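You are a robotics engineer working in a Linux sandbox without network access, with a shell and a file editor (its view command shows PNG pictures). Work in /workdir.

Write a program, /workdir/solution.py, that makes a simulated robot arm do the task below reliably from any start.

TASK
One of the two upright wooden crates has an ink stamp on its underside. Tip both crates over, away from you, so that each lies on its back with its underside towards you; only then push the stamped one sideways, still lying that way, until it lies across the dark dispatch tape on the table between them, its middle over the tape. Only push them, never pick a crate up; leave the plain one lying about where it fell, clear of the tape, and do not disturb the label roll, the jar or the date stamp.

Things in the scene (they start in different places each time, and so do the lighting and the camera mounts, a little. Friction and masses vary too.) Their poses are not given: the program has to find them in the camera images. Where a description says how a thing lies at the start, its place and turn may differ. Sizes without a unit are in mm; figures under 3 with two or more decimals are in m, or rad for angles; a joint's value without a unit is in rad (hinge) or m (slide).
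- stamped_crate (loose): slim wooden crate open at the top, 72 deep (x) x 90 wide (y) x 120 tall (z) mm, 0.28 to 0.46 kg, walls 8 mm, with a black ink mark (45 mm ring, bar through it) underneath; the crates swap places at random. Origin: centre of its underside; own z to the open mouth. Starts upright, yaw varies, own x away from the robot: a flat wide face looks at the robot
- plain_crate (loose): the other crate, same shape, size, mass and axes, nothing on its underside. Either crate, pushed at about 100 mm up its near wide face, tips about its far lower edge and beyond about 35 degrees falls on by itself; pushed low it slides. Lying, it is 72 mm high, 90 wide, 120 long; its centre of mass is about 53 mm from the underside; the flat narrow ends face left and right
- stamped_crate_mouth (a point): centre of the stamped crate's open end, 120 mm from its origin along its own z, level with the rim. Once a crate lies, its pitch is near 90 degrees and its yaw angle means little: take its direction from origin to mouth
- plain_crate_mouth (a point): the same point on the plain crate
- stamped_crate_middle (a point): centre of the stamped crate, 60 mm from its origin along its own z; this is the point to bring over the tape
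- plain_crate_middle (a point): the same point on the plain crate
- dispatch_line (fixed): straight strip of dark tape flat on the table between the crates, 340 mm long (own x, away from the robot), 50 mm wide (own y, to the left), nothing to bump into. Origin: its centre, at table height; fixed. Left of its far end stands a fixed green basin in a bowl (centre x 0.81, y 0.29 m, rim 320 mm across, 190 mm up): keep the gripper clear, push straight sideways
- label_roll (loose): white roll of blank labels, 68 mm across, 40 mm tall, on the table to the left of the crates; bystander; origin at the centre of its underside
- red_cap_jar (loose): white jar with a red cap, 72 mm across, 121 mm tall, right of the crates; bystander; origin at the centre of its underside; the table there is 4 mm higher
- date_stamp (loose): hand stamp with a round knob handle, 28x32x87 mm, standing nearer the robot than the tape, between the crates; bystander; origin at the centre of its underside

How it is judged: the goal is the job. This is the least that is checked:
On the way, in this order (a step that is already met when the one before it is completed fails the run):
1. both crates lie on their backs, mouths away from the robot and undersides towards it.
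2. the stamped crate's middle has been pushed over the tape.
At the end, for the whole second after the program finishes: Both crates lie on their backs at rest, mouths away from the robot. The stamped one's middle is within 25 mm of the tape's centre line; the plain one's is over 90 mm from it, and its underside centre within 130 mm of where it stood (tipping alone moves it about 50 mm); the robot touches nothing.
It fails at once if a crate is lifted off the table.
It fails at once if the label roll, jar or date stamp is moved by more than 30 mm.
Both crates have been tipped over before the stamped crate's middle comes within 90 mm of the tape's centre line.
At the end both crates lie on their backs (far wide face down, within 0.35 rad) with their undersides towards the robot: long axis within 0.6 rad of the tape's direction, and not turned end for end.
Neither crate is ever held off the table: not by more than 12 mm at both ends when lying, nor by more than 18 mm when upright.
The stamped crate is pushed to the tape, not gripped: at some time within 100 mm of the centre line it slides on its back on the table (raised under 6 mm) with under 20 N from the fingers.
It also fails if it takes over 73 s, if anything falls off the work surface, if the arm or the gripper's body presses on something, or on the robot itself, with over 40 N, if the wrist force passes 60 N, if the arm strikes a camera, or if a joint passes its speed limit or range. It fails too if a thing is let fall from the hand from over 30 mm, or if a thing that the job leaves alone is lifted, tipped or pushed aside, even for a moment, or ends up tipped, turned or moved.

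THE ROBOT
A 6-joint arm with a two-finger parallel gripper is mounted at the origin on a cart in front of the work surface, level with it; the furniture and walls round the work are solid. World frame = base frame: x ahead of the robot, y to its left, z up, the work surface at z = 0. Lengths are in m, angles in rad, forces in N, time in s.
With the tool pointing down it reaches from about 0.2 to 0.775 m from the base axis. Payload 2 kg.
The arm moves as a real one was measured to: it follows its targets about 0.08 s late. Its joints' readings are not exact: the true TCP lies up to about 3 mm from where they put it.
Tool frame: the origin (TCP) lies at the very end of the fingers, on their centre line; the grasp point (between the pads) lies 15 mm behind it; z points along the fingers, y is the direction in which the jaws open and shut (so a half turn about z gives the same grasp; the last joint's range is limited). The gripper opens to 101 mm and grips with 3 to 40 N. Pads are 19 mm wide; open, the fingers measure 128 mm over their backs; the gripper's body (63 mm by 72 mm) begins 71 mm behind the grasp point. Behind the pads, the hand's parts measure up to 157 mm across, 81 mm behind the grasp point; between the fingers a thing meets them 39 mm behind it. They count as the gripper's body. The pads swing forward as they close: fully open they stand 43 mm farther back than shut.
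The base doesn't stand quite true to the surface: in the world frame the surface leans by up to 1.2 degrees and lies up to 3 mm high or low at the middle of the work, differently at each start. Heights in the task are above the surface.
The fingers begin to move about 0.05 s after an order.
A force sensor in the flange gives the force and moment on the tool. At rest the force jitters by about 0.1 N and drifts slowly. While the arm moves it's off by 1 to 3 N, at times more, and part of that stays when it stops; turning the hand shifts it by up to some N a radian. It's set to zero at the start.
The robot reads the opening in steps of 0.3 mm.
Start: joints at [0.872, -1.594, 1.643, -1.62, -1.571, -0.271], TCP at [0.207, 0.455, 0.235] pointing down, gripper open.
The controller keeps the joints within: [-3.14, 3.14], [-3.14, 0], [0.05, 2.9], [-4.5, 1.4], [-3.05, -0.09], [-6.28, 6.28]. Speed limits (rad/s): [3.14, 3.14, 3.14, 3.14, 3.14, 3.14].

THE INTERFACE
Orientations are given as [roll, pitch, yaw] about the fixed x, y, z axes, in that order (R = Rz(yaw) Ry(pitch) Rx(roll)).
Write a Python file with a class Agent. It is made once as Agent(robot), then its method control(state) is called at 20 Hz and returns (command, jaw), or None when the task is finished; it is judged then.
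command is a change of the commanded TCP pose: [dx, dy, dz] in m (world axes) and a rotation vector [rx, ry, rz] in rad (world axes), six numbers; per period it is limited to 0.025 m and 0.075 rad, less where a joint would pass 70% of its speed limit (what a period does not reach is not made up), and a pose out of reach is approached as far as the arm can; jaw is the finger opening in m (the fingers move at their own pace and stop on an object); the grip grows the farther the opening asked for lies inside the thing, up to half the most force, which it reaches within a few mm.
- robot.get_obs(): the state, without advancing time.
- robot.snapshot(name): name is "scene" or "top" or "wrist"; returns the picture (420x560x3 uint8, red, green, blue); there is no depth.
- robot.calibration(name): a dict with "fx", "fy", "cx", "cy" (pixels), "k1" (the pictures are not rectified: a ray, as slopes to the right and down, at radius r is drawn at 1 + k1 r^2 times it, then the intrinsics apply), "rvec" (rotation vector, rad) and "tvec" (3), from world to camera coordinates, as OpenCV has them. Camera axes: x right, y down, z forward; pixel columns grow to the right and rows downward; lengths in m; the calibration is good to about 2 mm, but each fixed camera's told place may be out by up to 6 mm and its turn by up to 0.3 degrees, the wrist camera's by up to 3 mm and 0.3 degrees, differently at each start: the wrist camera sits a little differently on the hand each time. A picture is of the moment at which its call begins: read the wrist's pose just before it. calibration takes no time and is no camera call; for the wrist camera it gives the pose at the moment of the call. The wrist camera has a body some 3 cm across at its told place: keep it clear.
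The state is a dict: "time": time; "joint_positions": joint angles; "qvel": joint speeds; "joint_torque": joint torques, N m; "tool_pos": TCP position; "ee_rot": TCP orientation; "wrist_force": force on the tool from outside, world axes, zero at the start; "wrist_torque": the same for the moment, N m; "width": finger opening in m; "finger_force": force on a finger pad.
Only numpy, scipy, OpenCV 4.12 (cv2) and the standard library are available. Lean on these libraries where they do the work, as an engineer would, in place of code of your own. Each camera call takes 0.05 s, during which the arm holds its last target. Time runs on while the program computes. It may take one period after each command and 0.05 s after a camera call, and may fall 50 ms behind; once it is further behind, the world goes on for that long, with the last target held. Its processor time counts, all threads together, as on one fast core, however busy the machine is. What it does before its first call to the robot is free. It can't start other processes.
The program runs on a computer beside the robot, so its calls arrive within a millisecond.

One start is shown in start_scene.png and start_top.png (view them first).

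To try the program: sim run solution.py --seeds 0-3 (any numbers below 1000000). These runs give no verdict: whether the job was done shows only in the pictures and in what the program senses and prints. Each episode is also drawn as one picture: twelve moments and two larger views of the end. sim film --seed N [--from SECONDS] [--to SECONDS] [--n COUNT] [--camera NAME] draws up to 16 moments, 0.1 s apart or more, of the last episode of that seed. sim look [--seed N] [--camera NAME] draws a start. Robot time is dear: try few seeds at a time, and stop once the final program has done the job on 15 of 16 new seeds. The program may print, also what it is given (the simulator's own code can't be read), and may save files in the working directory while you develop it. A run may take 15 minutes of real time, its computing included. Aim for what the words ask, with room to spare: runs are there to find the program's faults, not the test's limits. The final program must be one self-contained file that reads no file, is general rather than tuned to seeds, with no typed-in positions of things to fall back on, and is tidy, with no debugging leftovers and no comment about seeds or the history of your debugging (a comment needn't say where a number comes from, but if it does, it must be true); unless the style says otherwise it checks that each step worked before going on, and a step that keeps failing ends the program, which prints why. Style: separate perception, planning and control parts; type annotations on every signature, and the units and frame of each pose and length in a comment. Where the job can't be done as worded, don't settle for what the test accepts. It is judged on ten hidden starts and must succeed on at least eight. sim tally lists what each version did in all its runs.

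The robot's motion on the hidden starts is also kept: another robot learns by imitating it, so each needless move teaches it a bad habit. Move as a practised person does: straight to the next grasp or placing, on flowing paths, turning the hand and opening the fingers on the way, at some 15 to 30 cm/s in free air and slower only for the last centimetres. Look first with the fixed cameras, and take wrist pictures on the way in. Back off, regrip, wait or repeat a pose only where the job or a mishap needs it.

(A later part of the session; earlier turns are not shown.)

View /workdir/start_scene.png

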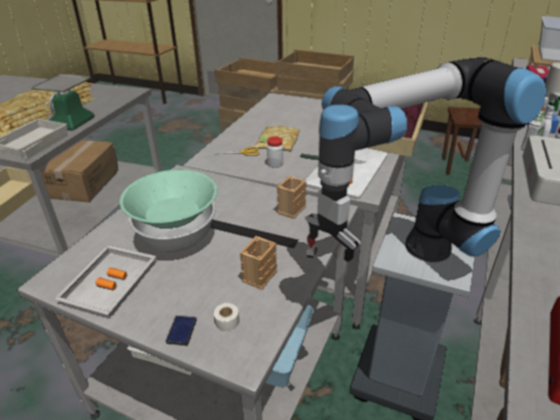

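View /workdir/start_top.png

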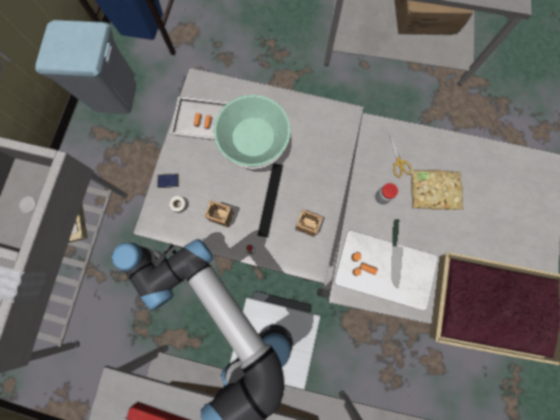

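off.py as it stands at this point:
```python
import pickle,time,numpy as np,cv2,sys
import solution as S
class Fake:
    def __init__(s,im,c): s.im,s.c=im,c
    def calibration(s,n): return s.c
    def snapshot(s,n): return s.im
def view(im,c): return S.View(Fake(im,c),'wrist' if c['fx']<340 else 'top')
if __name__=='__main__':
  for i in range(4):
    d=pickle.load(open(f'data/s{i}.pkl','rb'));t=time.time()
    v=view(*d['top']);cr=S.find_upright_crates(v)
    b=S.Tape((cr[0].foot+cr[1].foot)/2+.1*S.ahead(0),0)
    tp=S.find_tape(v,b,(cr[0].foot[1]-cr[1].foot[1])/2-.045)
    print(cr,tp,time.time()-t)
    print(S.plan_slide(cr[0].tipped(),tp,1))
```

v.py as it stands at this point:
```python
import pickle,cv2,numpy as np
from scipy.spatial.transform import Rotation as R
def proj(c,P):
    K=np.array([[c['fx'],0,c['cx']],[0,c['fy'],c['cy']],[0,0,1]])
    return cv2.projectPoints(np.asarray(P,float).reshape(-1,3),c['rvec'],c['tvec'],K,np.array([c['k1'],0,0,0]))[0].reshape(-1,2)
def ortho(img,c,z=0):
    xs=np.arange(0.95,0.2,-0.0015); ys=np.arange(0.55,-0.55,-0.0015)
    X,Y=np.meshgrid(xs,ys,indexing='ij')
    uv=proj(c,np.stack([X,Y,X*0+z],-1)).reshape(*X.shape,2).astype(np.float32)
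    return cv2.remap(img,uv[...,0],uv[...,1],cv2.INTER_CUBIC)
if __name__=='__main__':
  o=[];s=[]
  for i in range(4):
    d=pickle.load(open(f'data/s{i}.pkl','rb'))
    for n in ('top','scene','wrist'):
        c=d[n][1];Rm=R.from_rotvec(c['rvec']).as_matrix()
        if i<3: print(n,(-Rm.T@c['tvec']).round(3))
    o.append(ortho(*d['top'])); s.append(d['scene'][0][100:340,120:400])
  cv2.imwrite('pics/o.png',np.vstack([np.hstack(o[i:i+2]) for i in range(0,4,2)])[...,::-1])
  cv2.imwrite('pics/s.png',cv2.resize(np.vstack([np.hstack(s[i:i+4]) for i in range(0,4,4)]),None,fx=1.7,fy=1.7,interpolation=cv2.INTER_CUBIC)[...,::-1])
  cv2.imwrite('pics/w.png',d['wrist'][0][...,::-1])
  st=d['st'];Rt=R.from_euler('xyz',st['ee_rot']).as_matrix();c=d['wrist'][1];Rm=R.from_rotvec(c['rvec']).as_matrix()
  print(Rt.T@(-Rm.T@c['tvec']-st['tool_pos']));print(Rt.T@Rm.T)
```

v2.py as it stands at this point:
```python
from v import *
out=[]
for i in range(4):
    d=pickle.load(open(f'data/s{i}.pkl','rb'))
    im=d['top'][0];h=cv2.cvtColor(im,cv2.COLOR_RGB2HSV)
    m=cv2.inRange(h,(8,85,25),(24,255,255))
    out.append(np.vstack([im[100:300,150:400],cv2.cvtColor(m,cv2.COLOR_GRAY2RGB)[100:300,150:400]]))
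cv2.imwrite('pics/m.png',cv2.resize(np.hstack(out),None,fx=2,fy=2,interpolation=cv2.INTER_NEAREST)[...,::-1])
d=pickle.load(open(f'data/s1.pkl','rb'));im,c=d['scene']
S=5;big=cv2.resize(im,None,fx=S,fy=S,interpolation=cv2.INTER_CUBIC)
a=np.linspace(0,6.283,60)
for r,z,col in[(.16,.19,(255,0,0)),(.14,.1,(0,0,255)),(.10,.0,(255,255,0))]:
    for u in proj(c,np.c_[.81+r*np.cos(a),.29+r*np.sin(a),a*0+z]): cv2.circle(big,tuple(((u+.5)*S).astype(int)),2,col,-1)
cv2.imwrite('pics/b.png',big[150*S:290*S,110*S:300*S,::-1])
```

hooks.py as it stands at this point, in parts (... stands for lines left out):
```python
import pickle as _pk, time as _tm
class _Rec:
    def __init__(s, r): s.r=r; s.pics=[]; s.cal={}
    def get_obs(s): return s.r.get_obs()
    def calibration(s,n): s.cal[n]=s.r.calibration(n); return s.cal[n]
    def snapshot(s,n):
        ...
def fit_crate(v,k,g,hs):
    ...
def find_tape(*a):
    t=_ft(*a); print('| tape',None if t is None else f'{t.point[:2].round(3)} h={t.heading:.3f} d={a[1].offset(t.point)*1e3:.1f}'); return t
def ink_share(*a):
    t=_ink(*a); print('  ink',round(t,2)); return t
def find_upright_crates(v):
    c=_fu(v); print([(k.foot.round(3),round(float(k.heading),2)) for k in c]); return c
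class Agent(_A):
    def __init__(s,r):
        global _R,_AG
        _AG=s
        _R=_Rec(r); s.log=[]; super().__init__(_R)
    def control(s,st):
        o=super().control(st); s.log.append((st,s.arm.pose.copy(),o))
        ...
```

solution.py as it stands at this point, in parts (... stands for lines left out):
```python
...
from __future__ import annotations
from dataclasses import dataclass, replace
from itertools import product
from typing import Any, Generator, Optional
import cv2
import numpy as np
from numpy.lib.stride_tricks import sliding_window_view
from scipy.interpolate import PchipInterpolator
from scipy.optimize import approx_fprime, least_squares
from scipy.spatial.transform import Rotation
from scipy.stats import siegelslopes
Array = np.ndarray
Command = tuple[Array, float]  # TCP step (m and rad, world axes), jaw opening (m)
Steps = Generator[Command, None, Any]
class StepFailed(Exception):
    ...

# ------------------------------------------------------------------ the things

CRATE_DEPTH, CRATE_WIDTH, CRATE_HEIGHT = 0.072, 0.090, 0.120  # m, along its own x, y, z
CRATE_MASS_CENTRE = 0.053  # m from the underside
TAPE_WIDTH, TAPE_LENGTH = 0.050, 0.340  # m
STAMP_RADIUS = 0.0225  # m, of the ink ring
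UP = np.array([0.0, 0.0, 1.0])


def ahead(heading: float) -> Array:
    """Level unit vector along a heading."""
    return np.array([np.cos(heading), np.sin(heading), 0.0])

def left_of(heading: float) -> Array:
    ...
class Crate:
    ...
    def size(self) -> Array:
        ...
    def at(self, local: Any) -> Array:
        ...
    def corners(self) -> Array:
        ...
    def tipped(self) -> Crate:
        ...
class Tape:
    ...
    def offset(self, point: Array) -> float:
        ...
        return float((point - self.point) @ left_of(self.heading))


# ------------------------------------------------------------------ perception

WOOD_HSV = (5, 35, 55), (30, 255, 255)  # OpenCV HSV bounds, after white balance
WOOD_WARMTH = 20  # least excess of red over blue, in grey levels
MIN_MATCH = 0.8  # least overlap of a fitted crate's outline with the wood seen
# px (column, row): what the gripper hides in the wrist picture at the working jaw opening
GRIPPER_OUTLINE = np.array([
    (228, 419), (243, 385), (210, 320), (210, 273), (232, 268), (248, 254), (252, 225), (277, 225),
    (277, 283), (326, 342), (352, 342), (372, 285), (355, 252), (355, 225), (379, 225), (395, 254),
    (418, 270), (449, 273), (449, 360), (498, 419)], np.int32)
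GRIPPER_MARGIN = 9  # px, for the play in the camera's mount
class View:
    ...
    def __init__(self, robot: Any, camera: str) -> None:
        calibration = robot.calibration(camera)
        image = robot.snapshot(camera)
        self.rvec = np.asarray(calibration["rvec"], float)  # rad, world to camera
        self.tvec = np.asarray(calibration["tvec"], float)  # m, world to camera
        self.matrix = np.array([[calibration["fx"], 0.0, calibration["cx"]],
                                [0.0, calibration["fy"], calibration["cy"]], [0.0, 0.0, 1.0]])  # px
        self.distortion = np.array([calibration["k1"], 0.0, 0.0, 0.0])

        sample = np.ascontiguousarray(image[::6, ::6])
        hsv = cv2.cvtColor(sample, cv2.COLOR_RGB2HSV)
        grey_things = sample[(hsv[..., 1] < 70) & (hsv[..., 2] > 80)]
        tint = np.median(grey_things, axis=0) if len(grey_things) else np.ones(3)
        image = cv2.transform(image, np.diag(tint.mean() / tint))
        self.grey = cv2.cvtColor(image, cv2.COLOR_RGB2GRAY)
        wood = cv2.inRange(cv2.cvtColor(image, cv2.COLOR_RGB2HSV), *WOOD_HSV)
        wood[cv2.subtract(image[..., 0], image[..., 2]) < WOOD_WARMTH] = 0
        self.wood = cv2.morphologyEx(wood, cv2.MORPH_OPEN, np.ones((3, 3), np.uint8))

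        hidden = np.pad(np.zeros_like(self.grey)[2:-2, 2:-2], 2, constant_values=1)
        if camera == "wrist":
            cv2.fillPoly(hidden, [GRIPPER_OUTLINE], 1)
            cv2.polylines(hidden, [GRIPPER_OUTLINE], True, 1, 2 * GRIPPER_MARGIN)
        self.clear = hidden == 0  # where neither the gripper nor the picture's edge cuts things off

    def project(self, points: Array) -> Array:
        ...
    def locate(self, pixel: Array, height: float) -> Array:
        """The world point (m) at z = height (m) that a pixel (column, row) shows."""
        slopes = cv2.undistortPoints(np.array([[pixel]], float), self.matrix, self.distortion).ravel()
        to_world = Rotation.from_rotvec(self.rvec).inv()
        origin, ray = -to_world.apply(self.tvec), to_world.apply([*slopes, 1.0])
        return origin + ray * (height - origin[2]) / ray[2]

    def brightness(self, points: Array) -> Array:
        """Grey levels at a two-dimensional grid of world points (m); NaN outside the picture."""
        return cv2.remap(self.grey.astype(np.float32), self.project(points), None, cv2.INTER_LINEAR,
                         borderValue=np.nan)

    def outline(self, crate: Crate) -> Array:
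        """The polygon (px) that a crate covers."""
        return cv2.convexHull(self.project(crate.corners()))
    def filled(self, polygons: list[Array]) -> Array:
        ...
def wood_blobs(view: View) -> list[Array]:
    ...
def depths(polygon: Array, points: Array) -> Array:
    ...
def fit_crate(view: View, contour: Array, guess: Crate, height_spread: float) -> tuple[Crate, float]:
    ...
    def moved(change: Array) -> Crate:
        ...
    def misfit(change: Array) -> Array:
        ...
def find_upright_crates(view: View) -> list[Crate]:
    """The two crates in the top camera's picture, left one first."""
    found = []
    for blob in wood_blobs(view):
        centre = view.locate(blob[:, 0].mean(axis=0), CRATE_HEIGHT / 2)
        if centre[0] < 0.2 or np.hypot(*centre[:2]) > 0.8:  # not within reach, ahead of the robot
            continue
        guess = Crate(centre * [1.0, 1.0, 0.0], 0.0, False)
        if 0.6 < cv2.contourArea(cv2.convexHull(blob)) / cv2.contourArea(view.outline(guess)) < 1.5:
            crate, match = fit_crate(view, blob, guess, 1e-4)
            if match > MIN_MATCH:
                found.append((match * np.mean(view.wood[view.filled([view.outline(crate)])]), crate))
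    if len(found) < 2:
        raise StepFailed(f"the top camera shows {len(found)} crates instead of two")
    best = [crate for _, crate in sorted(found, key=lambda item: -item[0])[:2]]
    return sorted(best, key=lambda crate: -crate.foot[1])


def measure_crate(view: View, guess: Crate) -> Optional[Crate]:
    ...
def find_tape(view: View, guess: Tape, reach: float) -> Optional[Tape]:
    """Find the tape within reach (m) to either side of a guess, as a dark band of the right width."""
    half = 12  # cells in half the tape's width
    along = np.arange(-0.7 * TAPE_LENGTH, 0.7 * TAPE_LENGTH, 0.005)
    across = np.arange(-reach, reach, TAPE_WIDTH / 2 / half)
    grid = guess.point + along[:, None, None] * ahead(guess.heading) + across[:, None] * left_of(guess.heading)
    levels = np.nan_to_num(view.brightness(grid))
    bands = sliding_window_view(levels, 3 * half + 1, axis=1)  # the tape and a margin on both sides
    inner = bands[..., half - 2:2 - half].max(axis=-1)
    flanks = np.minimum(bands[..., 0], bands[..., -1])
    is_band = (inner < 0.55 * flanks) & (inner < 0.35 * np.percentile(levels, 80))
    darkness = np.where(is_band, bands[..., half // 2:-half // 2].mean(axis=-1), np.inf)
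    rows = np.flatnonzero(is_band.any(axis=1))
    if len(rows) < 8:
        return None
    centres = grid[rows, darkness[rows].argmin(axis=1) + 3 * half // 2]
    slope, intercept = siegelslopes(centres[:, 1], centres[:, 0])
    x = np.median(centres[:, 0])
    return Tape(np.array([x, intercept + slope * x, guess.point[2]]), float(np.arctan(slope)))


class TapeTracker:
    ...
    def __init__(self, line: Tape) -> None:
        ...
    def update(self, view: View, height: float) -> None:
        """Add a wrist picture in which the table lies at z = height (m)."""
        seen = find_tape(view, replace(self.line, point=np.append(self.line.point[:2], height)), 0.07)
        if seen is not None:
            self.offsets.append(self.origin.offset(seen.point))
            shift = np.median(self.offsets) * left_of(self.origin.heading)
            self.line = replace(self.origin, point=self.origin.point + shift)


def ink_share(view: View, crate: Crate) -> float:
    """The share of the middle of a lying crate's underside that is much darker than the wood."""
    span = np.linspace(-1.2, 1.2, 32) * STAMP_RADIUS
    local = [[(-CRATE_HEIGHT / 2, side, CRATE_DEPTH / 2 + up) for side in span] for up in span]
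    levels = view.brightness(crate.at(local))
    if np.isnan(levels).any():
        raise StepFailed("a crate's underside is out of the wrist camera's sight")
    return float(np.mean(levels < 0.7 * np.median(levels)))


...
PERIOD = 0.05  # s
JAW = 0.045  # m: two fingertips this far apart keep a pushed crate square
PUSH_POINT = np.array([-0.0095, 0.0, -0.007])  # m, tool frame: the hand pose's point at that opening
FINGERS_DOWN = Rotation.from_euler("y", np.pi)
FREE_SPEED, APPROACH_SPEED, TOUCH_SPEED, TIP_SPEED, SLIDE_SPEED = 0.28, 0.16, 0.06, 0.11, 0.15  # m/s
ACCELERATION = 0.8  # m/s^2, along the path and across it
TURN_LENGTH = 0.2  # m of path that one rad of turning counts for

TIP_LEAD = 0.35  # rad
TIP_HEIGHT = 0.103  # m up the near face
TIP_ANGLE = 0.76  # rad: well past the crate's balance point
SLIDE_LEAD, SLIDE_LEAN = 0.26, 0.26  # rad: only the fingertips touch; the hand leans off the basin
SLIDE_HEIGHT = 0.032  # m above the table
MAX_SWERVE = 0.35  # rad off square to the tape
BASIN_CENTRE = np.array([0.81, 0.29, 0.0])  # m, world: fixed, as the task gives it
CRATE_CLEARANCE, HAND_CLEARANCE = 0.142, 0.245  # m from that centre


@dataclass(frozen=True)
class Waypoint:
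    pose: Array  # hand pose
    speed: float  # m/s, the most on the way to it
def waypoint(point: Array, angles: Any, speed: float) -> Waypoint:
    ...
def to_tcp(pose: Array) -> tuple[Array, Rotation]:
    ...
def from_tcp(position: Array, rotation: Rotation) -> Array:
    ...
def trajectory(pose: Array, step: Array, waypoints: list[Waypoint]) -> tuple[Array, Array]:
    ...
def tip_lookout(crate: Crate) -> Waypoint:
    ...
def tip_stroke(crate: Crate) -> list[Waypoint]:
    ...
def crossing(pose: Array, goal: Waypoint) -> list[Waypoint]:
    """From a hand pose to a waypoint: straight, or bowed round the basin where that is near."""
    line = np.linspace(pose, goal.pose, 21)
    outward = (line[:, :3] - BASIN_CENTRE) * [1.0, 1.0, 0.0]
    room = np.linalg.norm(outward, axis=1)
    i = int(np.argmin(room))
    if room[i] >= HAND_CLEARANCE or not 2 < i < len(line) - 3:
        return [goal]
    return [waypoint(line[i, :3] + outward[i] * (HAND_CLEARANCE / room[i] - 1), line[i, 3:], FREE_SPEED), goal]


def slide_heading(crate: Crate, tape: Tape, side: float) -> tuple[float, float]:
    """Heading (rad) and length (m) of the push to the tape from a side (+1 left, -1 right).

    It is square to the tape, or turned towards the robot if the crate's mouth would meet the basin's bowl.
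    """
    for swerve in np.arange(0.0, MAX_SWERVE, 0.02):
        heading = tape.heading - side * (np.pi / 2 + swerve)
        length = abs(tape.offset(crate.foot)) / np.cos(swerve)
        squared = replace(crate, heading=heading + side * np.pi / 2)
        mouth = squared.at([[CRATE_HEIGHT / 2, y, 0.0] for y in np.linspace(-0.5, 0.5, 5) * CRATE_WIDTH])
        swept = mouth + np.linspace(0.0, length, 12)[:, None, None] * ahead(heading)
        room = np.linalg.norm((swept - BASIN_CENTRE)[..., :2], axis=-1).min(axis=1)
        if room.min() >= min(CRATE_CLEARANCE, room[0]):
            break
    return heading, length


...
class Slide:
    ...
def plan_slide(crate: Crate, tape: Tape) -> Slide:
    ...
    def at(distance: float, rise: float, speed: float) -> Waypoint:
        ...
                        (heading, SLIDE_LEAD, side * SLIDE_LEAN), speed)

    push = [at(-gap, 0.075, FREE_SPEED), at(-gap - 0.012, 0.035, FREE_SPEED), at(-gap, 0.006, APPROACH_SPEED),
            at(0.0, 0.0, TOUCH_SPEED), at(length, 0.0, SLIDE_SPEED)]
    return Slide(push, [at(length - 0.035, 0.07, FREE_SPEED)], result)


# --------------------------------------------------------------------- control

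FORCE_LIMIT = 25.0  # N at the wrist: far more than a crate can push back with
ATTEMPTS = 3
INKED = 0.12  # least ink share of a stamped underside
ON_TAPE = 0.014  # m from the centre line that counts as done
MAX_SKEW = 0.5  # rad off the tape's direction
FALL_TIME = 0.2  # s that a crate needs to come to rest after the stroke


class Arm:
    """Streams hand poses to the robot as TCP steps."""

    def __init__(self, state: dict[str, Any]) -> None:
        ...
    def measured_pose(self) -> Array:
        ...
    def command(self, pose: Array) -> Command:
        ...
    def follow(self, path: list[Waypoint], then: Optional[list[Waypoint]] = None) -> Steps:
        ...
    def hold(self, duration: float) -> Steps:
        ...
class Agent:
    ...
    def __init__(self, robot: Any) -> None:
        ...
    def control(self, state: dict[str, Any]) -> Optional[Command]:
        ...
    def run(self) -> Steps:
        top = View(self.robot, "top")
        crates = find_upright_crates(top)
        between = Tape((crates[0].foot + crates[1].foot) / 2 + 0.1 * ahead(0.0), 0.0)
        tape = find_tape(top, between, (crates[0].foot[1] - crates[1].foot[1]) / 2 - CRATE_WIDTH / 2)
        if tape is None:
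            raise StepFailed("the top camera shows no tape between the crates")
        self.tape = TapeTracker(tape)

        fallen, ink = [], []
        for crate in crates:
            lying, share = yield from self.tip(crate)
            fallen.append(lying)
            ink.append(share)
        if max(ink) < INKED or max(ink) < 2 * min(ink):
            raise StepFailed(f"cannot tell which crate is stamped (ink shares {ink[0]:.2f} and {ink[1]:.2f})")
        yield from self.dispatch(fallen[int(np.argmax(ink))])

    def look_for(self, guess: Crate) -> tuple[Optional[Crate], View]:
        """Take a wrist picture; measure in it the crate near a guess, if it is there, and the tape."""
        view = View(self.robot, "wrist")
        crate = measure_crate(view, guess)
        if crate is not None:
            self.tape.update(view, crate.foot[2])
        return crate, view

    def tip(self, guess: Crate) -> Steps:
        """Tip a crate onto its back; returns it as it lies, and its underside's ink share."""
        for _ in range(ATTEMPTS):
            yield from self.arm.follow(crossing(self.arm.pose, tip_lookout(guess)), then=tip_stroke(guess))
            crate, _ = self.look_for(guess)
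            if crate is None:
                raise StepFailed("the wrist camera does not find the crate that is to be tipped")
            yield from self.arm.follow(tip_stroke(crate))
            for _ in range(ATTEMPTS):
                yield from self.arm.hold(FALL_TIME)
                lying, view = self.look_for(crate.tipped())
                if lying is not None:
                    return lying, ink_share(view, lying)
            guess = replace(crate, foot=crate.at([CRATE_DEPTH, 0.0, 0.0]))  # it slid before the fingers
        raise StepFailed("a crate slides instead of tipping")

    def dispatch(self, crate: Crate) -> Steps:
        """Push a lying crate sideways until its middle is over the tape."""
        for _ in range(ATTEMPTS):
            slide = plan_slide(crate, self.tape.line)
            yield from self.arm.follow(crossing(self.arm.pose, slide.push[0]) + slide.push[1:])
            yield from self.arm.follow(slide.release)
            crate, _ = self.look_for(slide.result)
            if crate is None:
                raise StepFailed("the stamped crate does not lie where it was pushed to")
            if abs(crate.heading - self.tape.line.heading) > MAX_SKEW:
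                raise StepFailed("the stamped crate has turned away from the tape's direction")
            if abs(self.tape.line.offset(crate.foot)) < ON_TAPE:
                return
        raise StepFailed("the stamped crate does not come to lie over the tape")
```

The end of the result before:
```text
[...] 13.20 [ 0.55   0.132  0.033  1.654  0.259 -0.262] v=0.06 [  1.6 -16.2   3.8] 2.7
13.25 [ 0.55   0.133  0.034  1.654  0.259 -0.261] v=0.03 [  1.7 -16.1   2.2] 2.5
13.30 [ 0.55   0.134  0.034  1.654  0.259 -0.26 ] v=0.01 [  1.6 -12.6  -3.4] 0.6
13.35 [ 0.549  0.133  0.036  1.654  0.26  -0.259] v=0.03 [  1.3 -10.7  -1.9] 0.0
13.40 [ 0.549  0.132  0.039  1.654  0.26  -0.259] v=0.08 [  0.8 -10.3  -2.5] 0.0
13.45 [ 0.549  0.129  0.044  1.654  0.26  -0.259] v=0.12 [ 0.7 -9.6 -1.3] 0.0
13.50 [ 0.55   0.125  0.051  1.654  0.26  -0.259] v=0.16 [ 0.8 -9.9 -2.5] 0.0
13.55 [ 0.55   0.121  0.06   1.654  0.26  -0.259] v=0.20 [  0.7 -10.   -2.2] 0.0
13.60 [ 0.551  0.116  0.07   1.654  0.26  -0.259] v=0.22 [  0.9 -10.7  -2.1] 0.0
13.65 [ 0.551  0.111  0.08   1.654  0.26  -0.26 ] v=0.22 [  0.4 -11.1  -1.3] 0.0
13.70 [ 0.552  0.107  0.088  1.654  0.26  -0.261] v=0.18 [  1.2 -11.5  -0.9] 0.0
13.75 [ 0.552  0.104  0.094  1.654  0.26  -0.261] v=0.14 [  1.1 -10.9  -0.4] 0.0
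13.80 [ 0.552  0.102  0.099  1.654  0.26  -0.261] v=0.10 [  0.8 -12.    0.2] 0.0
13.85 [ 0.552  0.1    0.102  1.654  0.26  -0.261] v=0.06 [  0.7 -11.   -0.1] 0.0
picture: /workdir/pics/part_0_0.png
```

```bash
cd /workdir; python - <<'E'
s=open('solution.py').read()
a=s.index('def slide_heading('); b=s.index('# --------------------------------------------------------------------- control')
s=s[:a]+'''def bowl_room(crate: Crate) -> float:
    """Level distance (m) from a lying crate's mouth to the basin's centre."""
    mouth = crate.at([[CRATE_HEIGHT / 2, y, 0.0] for y in np.linspace(-0.5, 0.5, 5) * CRATE_WIDTH])
    return float(np.linalg.norm((mouth - BASIN_CENTRE)[:, :2], axis=1).min())


@dataclass(frozen=True)
class Slide:
    push: list[Waypoint]  # from above the crate's outer side, down and along to the tape
    release: list[Waypoint]
    result: Crate  # where it should then lie


def plan_slide(crate: Crate, tape: Tape, slope: float) -> Slide:
    """Push a lying crate low on its outer side, a fingertip on either side of its centre of mass.

    The push is straight sideways, or turned towards the robot if the crate would meet the basin's bowl.
    It follows the table, whose z grows by slope (m per m) along y, so as not to wedge the crate down.
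    """
    side = float(np.sign(tape.offset(crate.foot)))  # +1: pushed from the left
    spot = np.array([CRATE_MASS_CENTRE - CRATE_HEIGHT / 2, side * CRATE_WIDTH / 2, SLIDE_HEIGHT])  # m, from its foot
    contact = crate.at(spot)
    for swerve in np.arange(0.0, MAX_SWERVE, 0.02):
        heading = -side * (np.pi / 2 + swerve)
        forward = ahead(heading) + (slope * np.sin(heading) + SLIDE_CLIMB) * UP
        squared = Crate(contact, -side * swerve, True)  # the fingertips turn it square about that spot
        squared = replace(squared, foot=squared.at(-spot))
        length = -tape.offset(squared.foot) / (forward @ left_of(tape.heading))
        stages = [replace(squared, foot=squared.foot + s * forward) for s in np.linspace(0.0, length, 10)]
        if min(map(bowl_room, stages)) >= min(CRATE_CLEARANCE, bowl_room(squared)):
            break
    gap = 0.012 + 0.05 * abs(np.sin(squared.heading - crate.heading))  # m: a skewed crate is met sooner

    def at(distance: float, rise: float, speed: float) -> Waypoint:
        """A waypoint a distance (m) past the contact and a rise (m) above it, at a speed (m/s)."""
        return waypoint(contact + distance * forward + rise * UP, (heading, SLIDE_LEAD, side * SLIDE_LEAN), speed)

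    push = [at(-gap, 0.075, FREE_SPEED), at(-gap - 0.012, 0.035, FREE_SPEED), at(-gap, 0.003, APPROACH_SPEED),
            at(-0.4 * gap, 0.0, TOUCH_SPEED), at(0.0, 0.0, TOUCH_SPEED), at(length, 0.0, SLIDE_SPEED)]
    return Slide(push, [at(length - 0.04, 0.07, FREE_SPEED)], stages[-1])


'''+s[b:]
s=s.replace("MAX_SWERVE = 0.35  # rad off square to the tape","SLIDE_CLIMB = 0.005  # m per m above the table's slope\nMAX_SWERVE = 0.3  # rad off straight sideways")
s=s.replace("plan_slide(crate, self.tape.line)","plan_slide(crate, self.tape.line, slope)")
s=s.replace('''def dispatch(self, crate: Crate) -> Steps:
        """Push a lying crate sideways until its middle is over the tape."""''','''def dispatch(self, crate: Crate, slope: float) -> Steps:
        """Push a lying crate sideways until its middle is over the tape; slope is the table's, dz/dy."""''')
s=s.replace("        yield from self.dispatch(fallen[int(np.argmax(ink))])","        _, span, rise = fallen[0].foot - fallen[1].foot\n        yield from self.dispatch(fallen[int(np.argmax(ink))], float(np.clip(rise / span, -MAX_SLOPE, MAX_SLOPE)))")
s=s.replace("FALL_TIME =","MAX_SLOPE = 0.021  # m per m: the most the table leans\nFALL_TIME =")
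s=s.replace('''NaN outside the picture."""
        return cv2.remap(self.grey.astype(np.float32), self.project(points), None, cv2.INTER_LINEAR,
                         borderValue=np.nan)''','''NaN where out of sight."""
        levels = np.where(self.clear, self.grey, np.nan).astype(np.float32)
        return cv2.remap(levels, self.project(points), None, cv2.INTER_LINEAR, borderValue=np.nan)''')
s=s.replace('''    levels = np.nan_to_num(view.brightness(grid))
''','''    levels = view.brightness(grid)
    if np.isnan(levels).all():
        return None
''').replace("0.35 * np.percentile(levels, 80)","0.4 * np.nanpercentile(levels, 80)")
s=s.replace("        if seen is not None:\n","        if seen is not None and abs(seen.heading - self.line.heading) < 0.05:\n")
open('solution.py','w').write(s)
E
cat solution.py hooks.py > dev.py; sim look --seed 100 --camera top; ls pics; python -c "
import cv2,glob
for f in glob.glob('pics/*100*'): print(f,cv2.imread(f).shape)"
```

```text
picture: /workdir/pics/look_1.png
b.png
c.png
d.png
film_10_1.png
film_12_0.png
film_12_1.png
film_9_1.png
look_1.png
m.png
o.png
part_0_0.png
s.png
w.png
```

```bash
cd /workdir; mkdir -p looks; for s in $(seq 100 139); do f=$(sim look --seed $s --camera top | awk '{print $2}'); mv $f looks/$s.png; done; cat > st.py <<'E'
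from off import *
import glob
d=pickle.load(open('data/s1.pkl','rb'));ref,c=d['top']
sift=cv2.SIFT_create(contrastThreshold=.01);mask=np.zeros((420,560),np.uint8)
from v import proj
cv2.fillPoly(mask,[proj(c,[[.3,.7,0],[1.05,.7,0],[1.05,-.9,0],[.3,-.9,0]]).astype(np.int32)],1)
k0,d0=sift.detectAndCompute(ref,mask)
for f in sorted(glob.glob('looks/*')):
    im=cv2.resize(cv2.imread(f),(560,420),interpolation=cv2.INTER_AREA)[...,::-1].copy()
    k,dd=sift.detectAndCompute(im,None);m=[a for a,b in cv2.BFMatcher().knnMatch(d0,dd,k=2) if a.distance<.8*b.distance]
    H,inl=cv2.estimateAffinePartial2D(np.float32([k[a.trainIdx].pt for a in m]),np.float32([k0[a.queryIdx].pt for a in m]),ransacReprojThreshold=2)
    v=view(cv2.warpAffine(im,H,(560,420)),c)
    try:
        cr=S.find_upright_crates(v);b=S.Tape((cr[0].foot+cr[1].foot)/2+.1*S.ahead(0),0)
        tp=S.find_tape(v,b,(cr[0].foot[1]-cr[1].foot[1])/2-.045)
        w=cv2.warpAffine(im,H,(560,420)).astype(int);red=(w[...,0]>1.8*w[...,1])&(w[...,0]>1.8*w[...,2])&(w[...,0]>70)
        P=np.array([v.locate(p[::-1],.075) for p in np.argwhere(red[200:270,220:310])+[200,220]]).mean(0)
        print(f[6:9],inl.sum(),*[f"({k.foot[0]:.3f} {k.foot[1]:.3f} {k.heading:5.2f} off {tp.offset(k.foot)*1e3:4.0f}->{tp.offset(k.tipped().foot)*1e3:4.0f})" for k in cr],f"tape {tp.point[1]:.3f} {tp.heading:5.2f} room {S.bowl_room(cr[0].tipped()):.3f} sw {S.plan_slide(cr[0].tipped(),tp,0).result.heading:.2f} stamp {P[:2].round(3)}")
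    except Exception as e: print(f,repr(e))
E
python st.py
```

```text
100 100 (0.459 0.421  0.13 off  212-> 222) (0.435 -0.042 -0.13 off -250->-265) tape 0.210  0.03 room 0.218 sw -0.00 stamp [0.366 0.147]
101 107 (0.431 0.391  0.15 off  201-> 215) (0.522 -0.072 -0.06 off -262->-268) tape 0.190  0.00 room 0.232 sw -0.00 stamp [0.366 0.11 ]
102 76 (0.455 0.303 -0.11 off  204-> 188) (0.463 0.016  0.15 off  -84-> -75) tape 0.105  0.06 room 0.199 sw -0.00 stamp [0.379 0.174]
103 79 (0.495 0.317  0.04 off  164-> 169) (0.456 -0.044  0.00 off -198->-196) tape 0.152 -0.01 room 0.158 sw -0.00 stamp [0.39  0.177]
104 121 (0.444 0.400  0.00 off  301-> 296) (0.528 0.001 -0.06 off -101->-112) tape 0.106  0.05 room 0.220 sw -0.00 stamp [0.376 0.202]
105 108 (0.467 0.360  0.08 off  190-> 205) (0.457 -0.001  0.08 off -170->-156) tape 0.161 -0.07 room 0.188 sw -0.00 stamp [0.367 0.184]
106 44 (0.475 0.401  0.04 off  236-> 229) (0.467 -0.008  0.19 off -168->-161) tape 0.174  0.12 room 0.191 sw -0.00 stamp [0.403 0.126]
107 93 (0.422 0.329  0.03 off  162-> 173) (0.520 0.007  0.10 off -149->-131) tape 0.150 -0.09 room 0.231 sw -0.00 stamp [0.351 0.108]
108 86 (0.420 0.310  0.05 off  143-> 150) (0.522 -0.055 -0.07 off -219->-224) tape 0.163 -0.02 room 0.232 sw -0.00 stamp [0.42  0.158]
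109 105 (0.438 0.344 -0.02 off  137-> 132) (0.444 -0.029 -0.18 off -236->-257) tape 0.213  0.04 room 0.216 sw -0.00 stamp [0.392 0.141]
110 22 (0.430 0.328  0.02 off  152-> 165) (0.469 -0.055 -0.00 off -224->-214) tape 0.158 -0.12 room 0.223 sw -0.00 stamp [0.399 0.18 ]
111 29 (0.517 0.298  0.17 off  158-> 184) (0.412 -0.078 -0.02 off -227->-219) tape 0.133 -0.11 room 0.132 sw -0.00 stamp [0.388 0.186]
112 83 (0.403 0.387 -0.06 off  303-> 287) (0.480 -0.020 -0.13 off -109->-131) tape 0.101  0.10 room 0.257 sw -0.00 stamp [0.346 0.152]
looks/113.png StepFailed('the top camera shows 1 crates instead of two')
114 82 (0.532 0.322  0.05 off  208-> 212) (0.419 -0.031  0.24 off -145->-122) tape 0.114 -0.00 room 0.120 sw -0.00 stamp [0.356 0.145]
looks/115.png StepFailed('the top camera shows 1 crates instead of two')
116 92 (0.472 0.417  0.15 off  295-> 300) (0.518 -0.004  0.24 off -128->-115) tape 0.131  0.10 room 0.206 sw -0.00 stamp [0.4  0.12]
117 46 (0.451 0.398 -0.08 off  186-> 190) (0.492 -0.081  0.02 off -284->-271) tape 0.195 -0.12 room 0.213 sw -0.00 stamp [0.364 0.181]
118 95 (0.413 0.307 -0.07 off  211-> 200) (0.541 -0.048 -0.03 off -149->-155) tape 0.103  0.04 room 0.242 sw -0.00 stamp [0.363 0.146]
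119 89 (0.464 0.349 -0.02 off  193-> 189) (0.495 -0.057  0.06 off -213->-209) tape 0.159  0.02 room 0.191 sw -0.00 stamp [0.349 0.146]
120 102 (0.425 0.393  0.27 off  261-> 292) (0.501 -0.028 -0.16 off -155->-164) tape 0.121 -0.06 room 0.245 sw -0.00 stamp [0.424 0.137]
121 62 (0.419 0.417  0.01 off  241-> 232) (0.492 -0.079  0.02 off -260->-267) tape 0.190  0.10 room 0.248 sw -0.00 stamp [0.415 0.161]
122 100 (0.468 0.346 -0.19 off  250-> 230) (0.529 -0.062 -0.04 off -159->-166) tape 0.100  0.02 room 0.191 sw -0.00 stamp [0.368 0.145]
123 22 (0.507 0.422 -0.15 off  270-> 249) (0.521 -0.041 -0.06 off -193->-206) tape 0.157  0.08 room 0.168 sw -0.02 stamp [0.347 0.171]
124 108 (0.440 0.448  0.26 off  323-> 337) (0.475 0.015  0.27 off -111-> -96) tape 0.137  0.11 room 0.258 sw -0.00 stamp [0.348 0.119]
125 95 (0.493 0.378  0.17 off  202-> 224) (0.521 -0.018  0.05 off -192->-180) tape 0.172 -0.07 room 0.171 sw -0.00 stamp [0.361 0.103]
126 91 (0.477 0.397  0.29 off  201-> 236) (0.488 -0.042 -0.00 off -236->-228) tape 0.187 -0.09 room 0.202 sw -0.00 stamp [0.404 0.164]
127 105 (0.487 0.362  0.24 off  164-> 177) (0.486 -0.019  0.16 off -215->-209) tape 0.205  0.10 room 0.174 sw -0.00 stamp [0.389 0.157]
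128 88 (0.495 0.404  0.11 off  235-> 255) (0.486 -0.049 -0.01 off -217->-209) tape 0.160 -0.10 room 0.178 sw -0.00 stamp [0.332 0.201]
129 130 (0.443 0.364  0.12 off  231-> 253) (0.511 -0.023  0.22 off -146->-114) tape 0.116 -0.11 room 0.212 sw -0.00 stamp [0.42 0.15]
130 98 (0.442 0.407  0.01 off  270-> 267) (0.439 -0.075  0.05 off -211->-211) tape 0.142  0.05 room 0.224 sw -0.00 stamp [0.405 0.157]
131 101 (0.504 0.346 -0.04 off  159-> 150) (0.496 -0.014 -0.16 off -201->-221) tape 0.191  0.05 room 0.152 sw -0.00 stamp [0.396 0.165]
132 59 (0.469 0.349  0.13 off  133-> 152) (0.461 -0.007  0.21 off -222->-196) tape 0.210 -0.07 room 0.184 sw -0.00 stamp [0.379 0.138]
133 76 (0.488 0.313 -0.03 off  125-> 125) (0.530 -0.024  0.13 off -210->-196) tape 0.185 -0.03 room 0.167 sw -0.00 stamp [0.346 0.154]
134 85 (0.503 0.328 -0.10 off  151-> 153) (0.470 -0.008  0.00 off -186->-174) tape 0.170 -0.12 room 0.153 sw -0.00 stamp [0.412 0.184]
135 40 (0.437 0.350 -0.11 off  174-> 172) (0.512 -0.045  0.24 off -212->-180) tape 0.162 -0.10 room 0.222 sw -0.00 stamp [0.388 0.124]
looks/136.png StepFailed('the top camera shows 0 crates instead of two')
137 94 (0.529 0.388 -0.24 off  196-> 166) (0.443 -0.059  0.04 off -244->-247) tape 0.195  0.07 room 0.140 sw -0.16 stamp [0.352 0.178]
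looks/138.png AttributeError("'NoneType' object has no attribute 'offset'")
139 66 (0.536 0.280  0.02 off  170-> 180) (0.447 -0.020 -0.18 off -138->-146) tape 0.105 -0.09 room 0.118 sw -0.04 stamp [0.36  0.116]
```

```bash
cd /workdir; cat > q.py <<'E'
from off import *
d=pickle.load(open('data/s1.pkl','rb'));ref,c=d['top'];o=[]
for s in (113,115,136,138):
    im=cv2.resize(cv2.imread(f'looks/{s}.png'),(560,420),interpolation=cv2.INTER_AREA)
    v=view(im[...,::-1].copy(),c);o.append(np.vstack([im,cv2.cvtColor(v.wood,cv2.COLOR_GRAY2BGR)]))
cv2.imwrite('pics/q.png',np.hstack(o))
E
python q.py
```

View /workdir/pics/q.png

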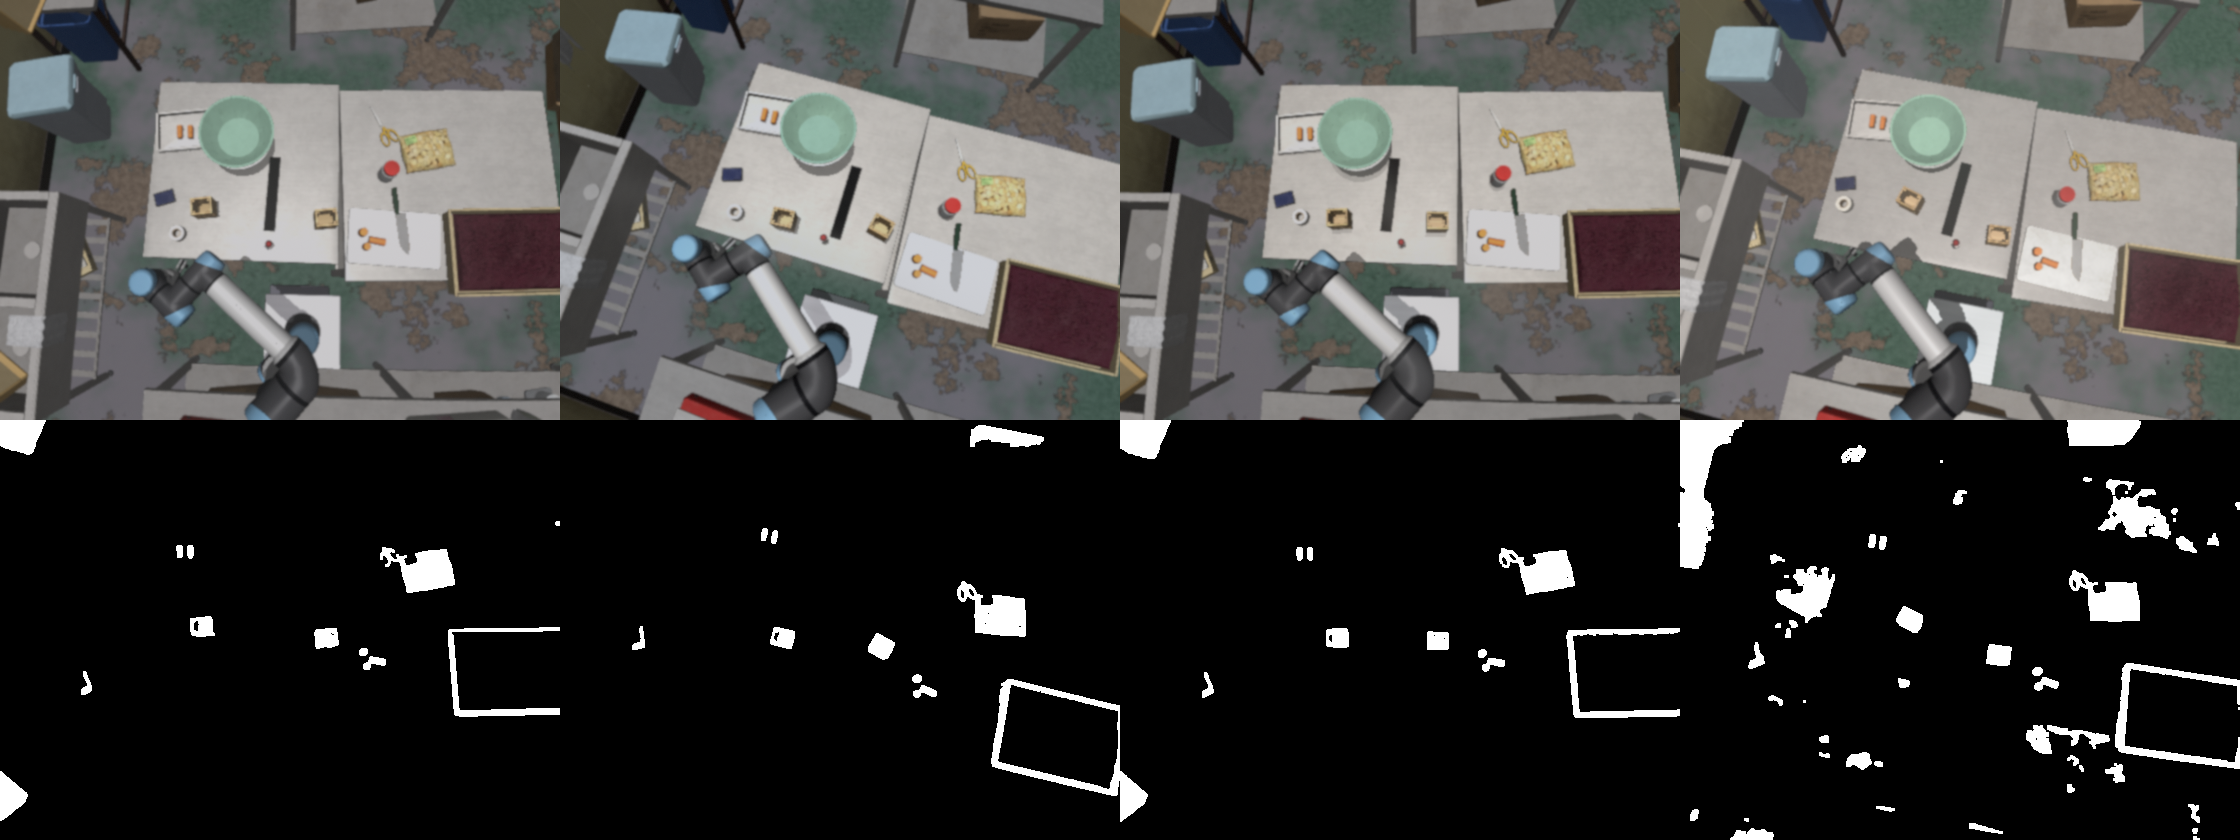

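```bash
cd /workdir; python - <<'E'
s=open('solution.py').read()
s=s.replace('''        grey_things = sample[(hsv[..., 1] < 70) & (hsv[..., 2] > 80)]
        tint = np.median(grey_things, axis=0) if len(grey_things) else np.ones(3)
''','''        table = sample[(hsv[..., 1] < 70) & (hsv[..., 2] >= np.percentile(hsv[..., 2], 70))]  # bright and grey
        tint = np.median(table, axis=0) if len(table) else np.ones(3)
''')
s=s.replace('''cv2.COLOR_RGB2GRAY)
''','''cv2.COLOR_RGB2GRAY)
        self.redness = image @ np.array([1.0, -2.0, 1.0], np.float32)  # about zero for grey and for wood
''')
s=s.replace('''    def brightness(self, points: Array) -> Array:
        """Grey levels at a two-dimensional grid of world points (m); NaN where out of sight."""
        levels = np.where(self.clear, self.grey, np.nan)''','''    def sample(self, channel: Array, points: Array) -> Array:
        """A channel's levels at a two-dimensional grid of world points (m); NaN where out of sight."""
        levels = np.where(self.clear, channel, np.nan)''').replace("view.brightness(","view.sample(view.grey, ")
s=s.replace("        sample = np.ascontiguousarray(image[::6, ::6])\n        hsv = cv2.cvtColor(sample,","        small = np.ascontiguousarray(image[::6, ::6])\n        hsv = cv2.cvtColor(small,").replace("table = sample[","table = small[")
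s=s.replace('''def ink_share''','''def find_date_stamp(view: View, crates: list[Crate]) -> Array:
    """Where the date stamp stands (m, world): under the red knob between the crates, on the robot's side."""
    left, right = (crate.foot for crate in crates)
    xs = np.arange(NEAREST_REACH, max(left[0], right[0]) + 0.05, 0.003)
    ys = np.arange(right[1], left[1], 0.003)
    grid = np.stack(np.broadcast_arrays(xs[:, None], ys, KNOB_HEIGHT), axis=-1)
    redness = cv2.GaussianBlur(np.nan_to_num(view.sample(view.redness, grid)), (0, 0), 2.0)
    if redness.max() < 20:
        raise StepFailed("the top camera does not show the date stamp")
    return grid[redness > 0.7 * redness.max()].mean(axis=0) * LEVEL


def ink_share''')
s=s.replace("UP = np.array([0.0, 0.0, 1.0])","KNOB_HEIGHT = 0.075  # m, of the middle of the date stamp's knob\nUP = np.array([0.0, 0.0, 1.0])\nLEVEL = np.array([1.0, 1.0, 0.0])")
s=s.replace("* [1.0, 1.0, 0.0]","* LEVEL")
s=s.replace("if centre[0] < 0.2 or np.hypot(*centre[:2]) > 0.8:  # not within reach, ahead of the robot","if centre[0] < NEAREST_REACH or np.hypot(*centre[:2]) > FARTHEST_REACH:")
s=s.replace("MIN_MATCH = 0.8","NEAREST_REACH, FARTHEST_REACH = 0.2, 0.775  # m from the robot's base: where things are looked for\nMIN_MATCH = 0.8")

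a=s.index('def bowl_room('); b=s.index('# --------------------------------------------------------------------- control')
s=s[:a]+'''@dataclass(frozen=True)
class Push:
    path: list[Waypoint]
    release: list[Waypoint]
    result: Crate  # where the crate should then be


def squared_to(crate: Crate, spot: Array, heading: float) -> Crate:
    """The crate once the fingertips have turned it to a heading (rad) about a spot (m, from its foot)."""
    pivoted = replace(crate, foot=crate.at(spot), heading=heading)
    return replace(pivoted, foot=pivoted.at(-spot))


def standoff(turn: float) -> float:
    """Distance (m) from a face at which the fingertips are clear of it, if they are askew by turn (rad)."""
    return 0.012 + 0.05 * abs(np.sin(turn))


def plan_turn(crate: Crate, tape: Tape) -> Optional[Push]:
    """For an upright crate that would fall too near the tape, a short low push that aims it away."""
    side = np.sign(tape.offset(crate.foot))
    if side * tape.offset(crate.tipped().foot) > TAPE_CLEARANCE:
        return None
    spot = np.array([-CRATE_DEPTH / 2, 0.0, TURN_HEIGHT])
    for heading in np.linspace(crate.heading, tape.heading + side * MAX_SWERVE, 20):
        result = squared_to(crate, spot, heading)
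        if side * tape.offset(result.tipped().foot) > TAPE_CLEARANCE + 0.012:
            break
    gap, depth = standoff(heading - crate.heading), 0.015  # m

    def at(distance: float, rise: float, speed: float) -> Waypoint:
        """A waypoint a distance (m) past the contact and a rise (m) above it, at a speed (m/s)."""
        return waypoint(crate.at(spot) + distance * ahead(heading) + rise * UP, (heading, TIP_LEAD, 0.0), speed)

    path = [at(-gap - 0.01, 0.03, FREE_SPEED), at(-gap, 0.003, APPROACH_SPEED), at(depth, 0.0, TOUCH_SPEED)]
    return Push(path, [], replace(result, foot=result.foot + depth * ahead(heading)))


def spare_room(start: Crate, travel: Array, date_stamp: Array) -> float:
    """The least room (m) beyond the wanted clearances as a lying crate slides by travel (m, world)."""
    shifts = np.linspace(0.0, 1.0, 16)[:, None, None] * travel
    room = []
    for end, obstacle, clearance in ((0.5, BASIN_CENTRE, BOWL_CLEARANCE), (-0.5, date_stamp, STAMP_CLEARANCE)):
        edge = start.at([[end * CRATE_HEIGHT, y * CRATE_WIDTH, 0.0] for y in np.linspace(-0.5, 0.5, 7)])
        distances = np.linalg.norm((edge + shifts - obstacle) * LEVEL, axis=-1).min(axis=1)
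        room.append(distances.min() - min(clearance, distances[0]))
    return float(min(room))


def plan_slide(crate: Crate, tape: Tape, date_stamp: Array, slope: float) -> Push:
    """Push a lying crate low on its outer side, a fingertip on either side of its centre of mass.

    The push is straight sideways, or as little askew as clears the basin's bowl and the date stamp.
    It follows the table, whose z grows by slope (m per m) along y, so as not to wedge the crate down.
    """
    side = float(np.sign(tape.offset(crate.foot)))  # +1: pushed from the left
    spot = np.array([CRATE_MASS_CENTRE - CRATE_HEIGHT / 2, side * CRATE_WIDTH / 2, SLIDE_HEIGHT])

    def course(swerve: float) -> tuple[Crate, Array]:
        """The crate squared to a push that is askew by swerve (rad), and its travel (m, world) to the tape."""
        start = squared_to(crate, spot, swerve)
        direction = -side * left_of(swerve)
        direction += (slope * direction[1] + SLIDE_CLIMB) * UP
        return start, direction * -tape.offset(start.foot) / (direction @ left_of(tape.heading))

    swerves = sorted(np.linspace(-MAX_SWERVE, MAX_SWERVE, 21), key=abs)
    start, travel = course(max(swerves, key=lambda swerve: spare_room(*course(swerve), date_stamp)))
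    contact, length = crate.at(spot), float(np.linalg.norm(travel))
    basin_room = np.linalg.norm((np.linspace(contact, contact + travel, 16) - BASIN_CENTRE) * LEVEL, axis=1).min()
    lean = np.interp(basin_room, [HAND_CLEARANCE - 0.05, HAND_CLEARANCE], [MAX_LEAN, 0.0])
    angles = (start.heading - side * np.pi / 2, SLIDE_LEAD, side * lean)
    gap = standoff(start.heading - crate.heading)

    def at(distance: float, rise: float, speed: float) -> Waypoint:
        """A waypoint a distance (m) past the contact and a rise (m) above it, at a speed (m/s)."""
        return waypoint(contact + distance / length * travel + rise * UP, angles, speed)

    path = [at(-gap, 0.075, FREE_SPEED), at(-gap - 0.012, 0.035, FREE_SPEED), at(-gap, 0.003, APPROACH_SPEED),
            at(-0.4 * gap, 0.0, TOUCH_SPEED), at(0.0, 0.0, TOUCH_SPEED), at(length, 0.0, SLIDE_SPEED)]
    return Push(path, [at(length - 0.04, 0.07, FREE_SPEED)], replace(start, foot=start.foot + travel))


'''+s[b:]
s=s.replace("SLIDE_LEAD, SLIDE_LEAN = 0.26, 0.26  # rad: only the fingertips touch; the hand leans off the basin","TURN_HEIGHT = 0.040  # m up the near face: low enough to slide an upright crate\nSLIDE_LEAD = 0.26  # rad, so that only the fingertips touch\nMAX_LEAN = 0.26  # rad, to keep the hand off the basin")
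s=s.replace("CRATE_CLEARANCE, HAND_CLEARANCE = 0.142, 0.245  # m from that centre","""BOWL_CLEARANCE = 0.142  # m from that centre to a lying crate
HAND_CLEARANCE = 0.245  # m from that centre to the upright hand
STAMP_CLEARANCE = 0.055  # m from the date stamp's centre to a lying crate
TAPE_CLEARANCE = 0.098  # m from the tape's centre line to a fallen crate's middle""")
s=s.replace("        self.tape = TapeTracker(tape)\n","        self.tape = TapeTracker(tape)\n        date_stamp = find_date_stamp(top, crates)\n")
s=s.replace("        yield from self.dispatch(fallen[int(np.argmax(ink))], float(np.clip(rise / span, -MAX_SLOPE, MAX_SLOPE)))","        slope = float(np.clip(rise / span, -MAX_SLOPE, MAX_SLOPE))\n        yield from self.dispatch(fallen[int(np.argmax(ink))], date_stamp, slope)")
s=s.replace('''def dispatch(self, crate: Crate, slope: float) -> Steps:
        """Push a lying crate sideways until its middle is over the tape; slope is the table's, dz/dy."""''','''def dispatch(self, crate: Crate, date_stamp: Array, slope: float) -> Steps:
        """Push a lying crate over the tape, past the date stamp (m, world); slope is the table's dz/dy."""''')
s=s.replace("self.tape.line, slope)","self.tape.line, date_stamp, slope)").replace("slide.push[","slide.path[")
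a=s.index('    def tip(self'); b=s.index('            yield from self.arm.follow(tip_stroke(crate))')
s=s[:a]+'''    def approach(self, guess: Crate) -> Steps:
        """Come in before an upright crate and measure it on the way; returns it."""
        yield from self.arm.follow(crossing(self.arm.pose, tip_lookout(guess)), then=tip_stroke(guess))
        crate, _ = self.look_for(guess)
        if crate is None:
            raise StepFailed("the wrist camera does not find the crate that is to be tipped")
        return crate

    def tip(self, guess: Crate) -> Steps:
        """Tip a crate onto its back, clear of the tape; returns it as it lies, and its underside's ink share."""
        for _ in range(ATTEMPTS):
            crate = yield from self.approach(guess)
            turn = plan_turn(crate, self.tape.line)
            if turn is not None:
                yield from self.arm.follow(turn.path)
                crate = yield from self.approach(turn.result)
'''+s[b:]
open('solution.py','w').write(s)
h=open('hooks.py').read()
h=h.replace("class Agent(_A)","""_ps=plan_slide;_pt=plan_turn
def plan_slide(c,t,d,s):
    t0=_tm.process_time();p=_ps(c,t,d,s); print(f'  slide ang={p.path[0].pose[3:].round(2)} stamp={d[:2].round(3)} slope={s:.3f} cpu={_tm.process_time()-t0:.3f}'); return p
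def plan_turn(c,t):
    p=_pt(c,t)
    if p: print('  TURN to',p.result.heading)
    return p
class Agent(_A)""")
open('hooks.py','w').write(h)
E
cat solution.py hooks.py > dev.py; sim run dev.py --seeds 102,108,114,139
```

```text
seed 102: ran (15.35 s)
  peaks (forces smoothed over 0.04 s; joint_speed as a share of its limit): {'wrist_N': 2.98, 'joint_speed': 0.51}
  printed:
    [(array([ 0.462,  0.3  , -0.   ]), -0.12), (array([0.472, 0.009, 0.   ]), 0.19)]
    | tape [0.566 0.101] h=0.067 d=-53.4
    t=2.00 ly=0 foot=[ 0.457  0.292 -0.003] h=-0.13 d=[-4.9 -8.7 -3.1] dh=-0.01 m=0.99 off=197 | tape [0.551 0.095] h=0.067 d=-5.4
    t=4.00 ly=1 foot=[ 0.554  0.28  -0.003] h=-0.13 d=[2.1 0.9 0.5] dh=0.00 m=1.00 off=185 | tape [0.569 0.097] h=0.067 d=0.8
      ink 0.0
    t=5.55 ly=0 foot=[ 0.465  0.006 -0.007] h=0.14 d=[-7.3 -3.5 -7.2] dh=-0.05 m=0.99 off=-84 | tape [0.466 0.091] h=0.067 d=0.8
      TURN to -0.11418562297042906
    t=7.95 ly=0 foot=[ 0.487 -0.003 -0.008] h=-0.02 d=[ 7.2  2.3 -1.2] dh=0.10 m=0.99 off=-94 | tape [0.474 0.091] h=0.067 d=0.8
    t=10.10 ly=1 foot=[ 0.585 -0.004 -0.007] h=-0.02 d=[2.4 0.8 1.5] dh=-0.00 m=0.99 off=-102 | tape [0.544 0.096] h=0.067 d=0.8
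      ink 0.29
      slide ang=[ 1.6   0.26 -0.  ] stamp=[0.387 0.169] slope=0.015 cpu=0.004
    t=13.90 ly=1 foot=[0.576 0.095 0.003] h=0.03 d=[-4.  -3.5  7.4] dh=-0.00 m=0.98 off=-3 | tape [0.671 0.099] h=0.067 d=-5.4
    key 49820
seed 108: ran (14.1 s)
  peaks (forces smoothed over 0.04 s; joint_speed as a share of its limit): {'wrist_N': 3.69, 'joint_speed': 0.52}
  printed:
    [(array([ 0.42 ,  0.289, -0.   ]), 0.03), (array([ 0.525, -0.074, -0.   ]), -0.07)]
    | tape [0.597 0.144] h=0.000 d=36.7
    t=2.05 ly=0 foot=[ 0.424  0.29  -0.   ] h=0.04 d=[ 4.   0.9 -0.1] dh=0.01 m=0.99 off=145 | tape [0.547 0.147] h=0.000 d=2.9
    t=4.05 ly=1 foot=[0.519 0.295 0.004] h=0.04 d=[-0.9  1.2  4.4] dh=-0.00 m=0.98 off=148 | tape [0.572 0.148] h=-0.035 d=1.1
      ink 0.0
    t=5.70 ly=0 foot=[ 0.527 -0.068 -0.002] h=-0.11 d=[ 1.6  5.6 -1.6] dh=-0.05 m=0.99 off=-216 | tape [0.579 0.15 ] h=0.000 d=2.9
    t=7.75 ly=1 foot=[ 0.622 -0.078  0.002] h=-0.11 d=[0.1 0.9 3.7] dh=-0.00 m=1.00 off=-226 | tape None
      ink 0.28
      slide ang=[ 1.69  0.26 -0.  ] stamp=[0.421 0.138] slope=0.006 cpu=0.004
    t=12.65 ly=1 foot=[0.578 0.154 0.001] h=0.13 d=[-6.3  5.5 -3.5] dh=0.01 m=0.97 off=6 | tape [0.682 0.153] h=0.000 d=5.0
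    key 90484
seed 114: ran (1.45 s)
  peaks (forces smoothed over 0.04 s; joint_speed as a share of its limit): {'wrist_N': 0.03, 'joint_speed': 0.0}
  printed:
    Stopped: the top camera shows 1 crates instead of two.
    key 02717
seed 139: ran (13.5 s)
  peaks (forces smoothed over 0.04 s; joint_speed as a share of its limit): {'wrist_N': 2.96, 'joint_speed': 0.53}
  printed:
    [(array([ 0.542,  0.267, -0.   ]), 0.02), (array([ 0.454, -0.037,  0.   ]), -0.18)]
    | tape [0.595 0.09 ] h=-0.087 d=-25.4
    t=2.25 ly=0 foot=[0.54  0.267 0.004] h=-0.04 d=[-1.3 -0.5  3.8] dh=-0.06 m=0.99 off=172 | tape [0.59  0.095] h=-0.087 d=5.0
    t=4.25 ly=1 foot=[0.626 0.264 0.003] h=-0.01 d=[-10.6   0.8  -1.2] dh=0.03 m=0.99 off=171 | tape [0.624 0.091] h=-0.087 d=-1.2
      ink 0.0
    t=5.95 ly=0 foot=[ 0.452 -0.032  0.001] h=-0.20 d=[-2.   4.6  0.8] dh=-0.02 m=0.99 off=-138 | tape [0.473 0.106] h=-0.087 d=0.8
    t=8.00 ly=1 foot=[ 0.549 -0.051 -0.   ] h=-0.19 d=[ 3.3  0.2 -1. ] dh=0.01 m=0.98 off=-149 | tape [0.572 0.098] h=-0.087 d=0.8
      ink 0.29
      slide ang=[ 1.39  0.26 -0.  ] stamp=[0.366 0.099] slope=0.009 cpu=0.008
    t=12.05 ly=1 foot=[0.572 0.1   0.003] h=-0.19 d=[-3.4  3.   1.2] dh=-0.01 m=0.98 off=3 | tape [0.682 0.084] h=-0.087 d=-3.3
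    key 22933
seed 102 drawn, picture: /workdir/pics/film_16_102.png
seed 108 drawn, picture: /workdir/pics/film_16_108.png
seed 139 drawn, picture: /workdir/pics/film_16_139.png
4 run
```

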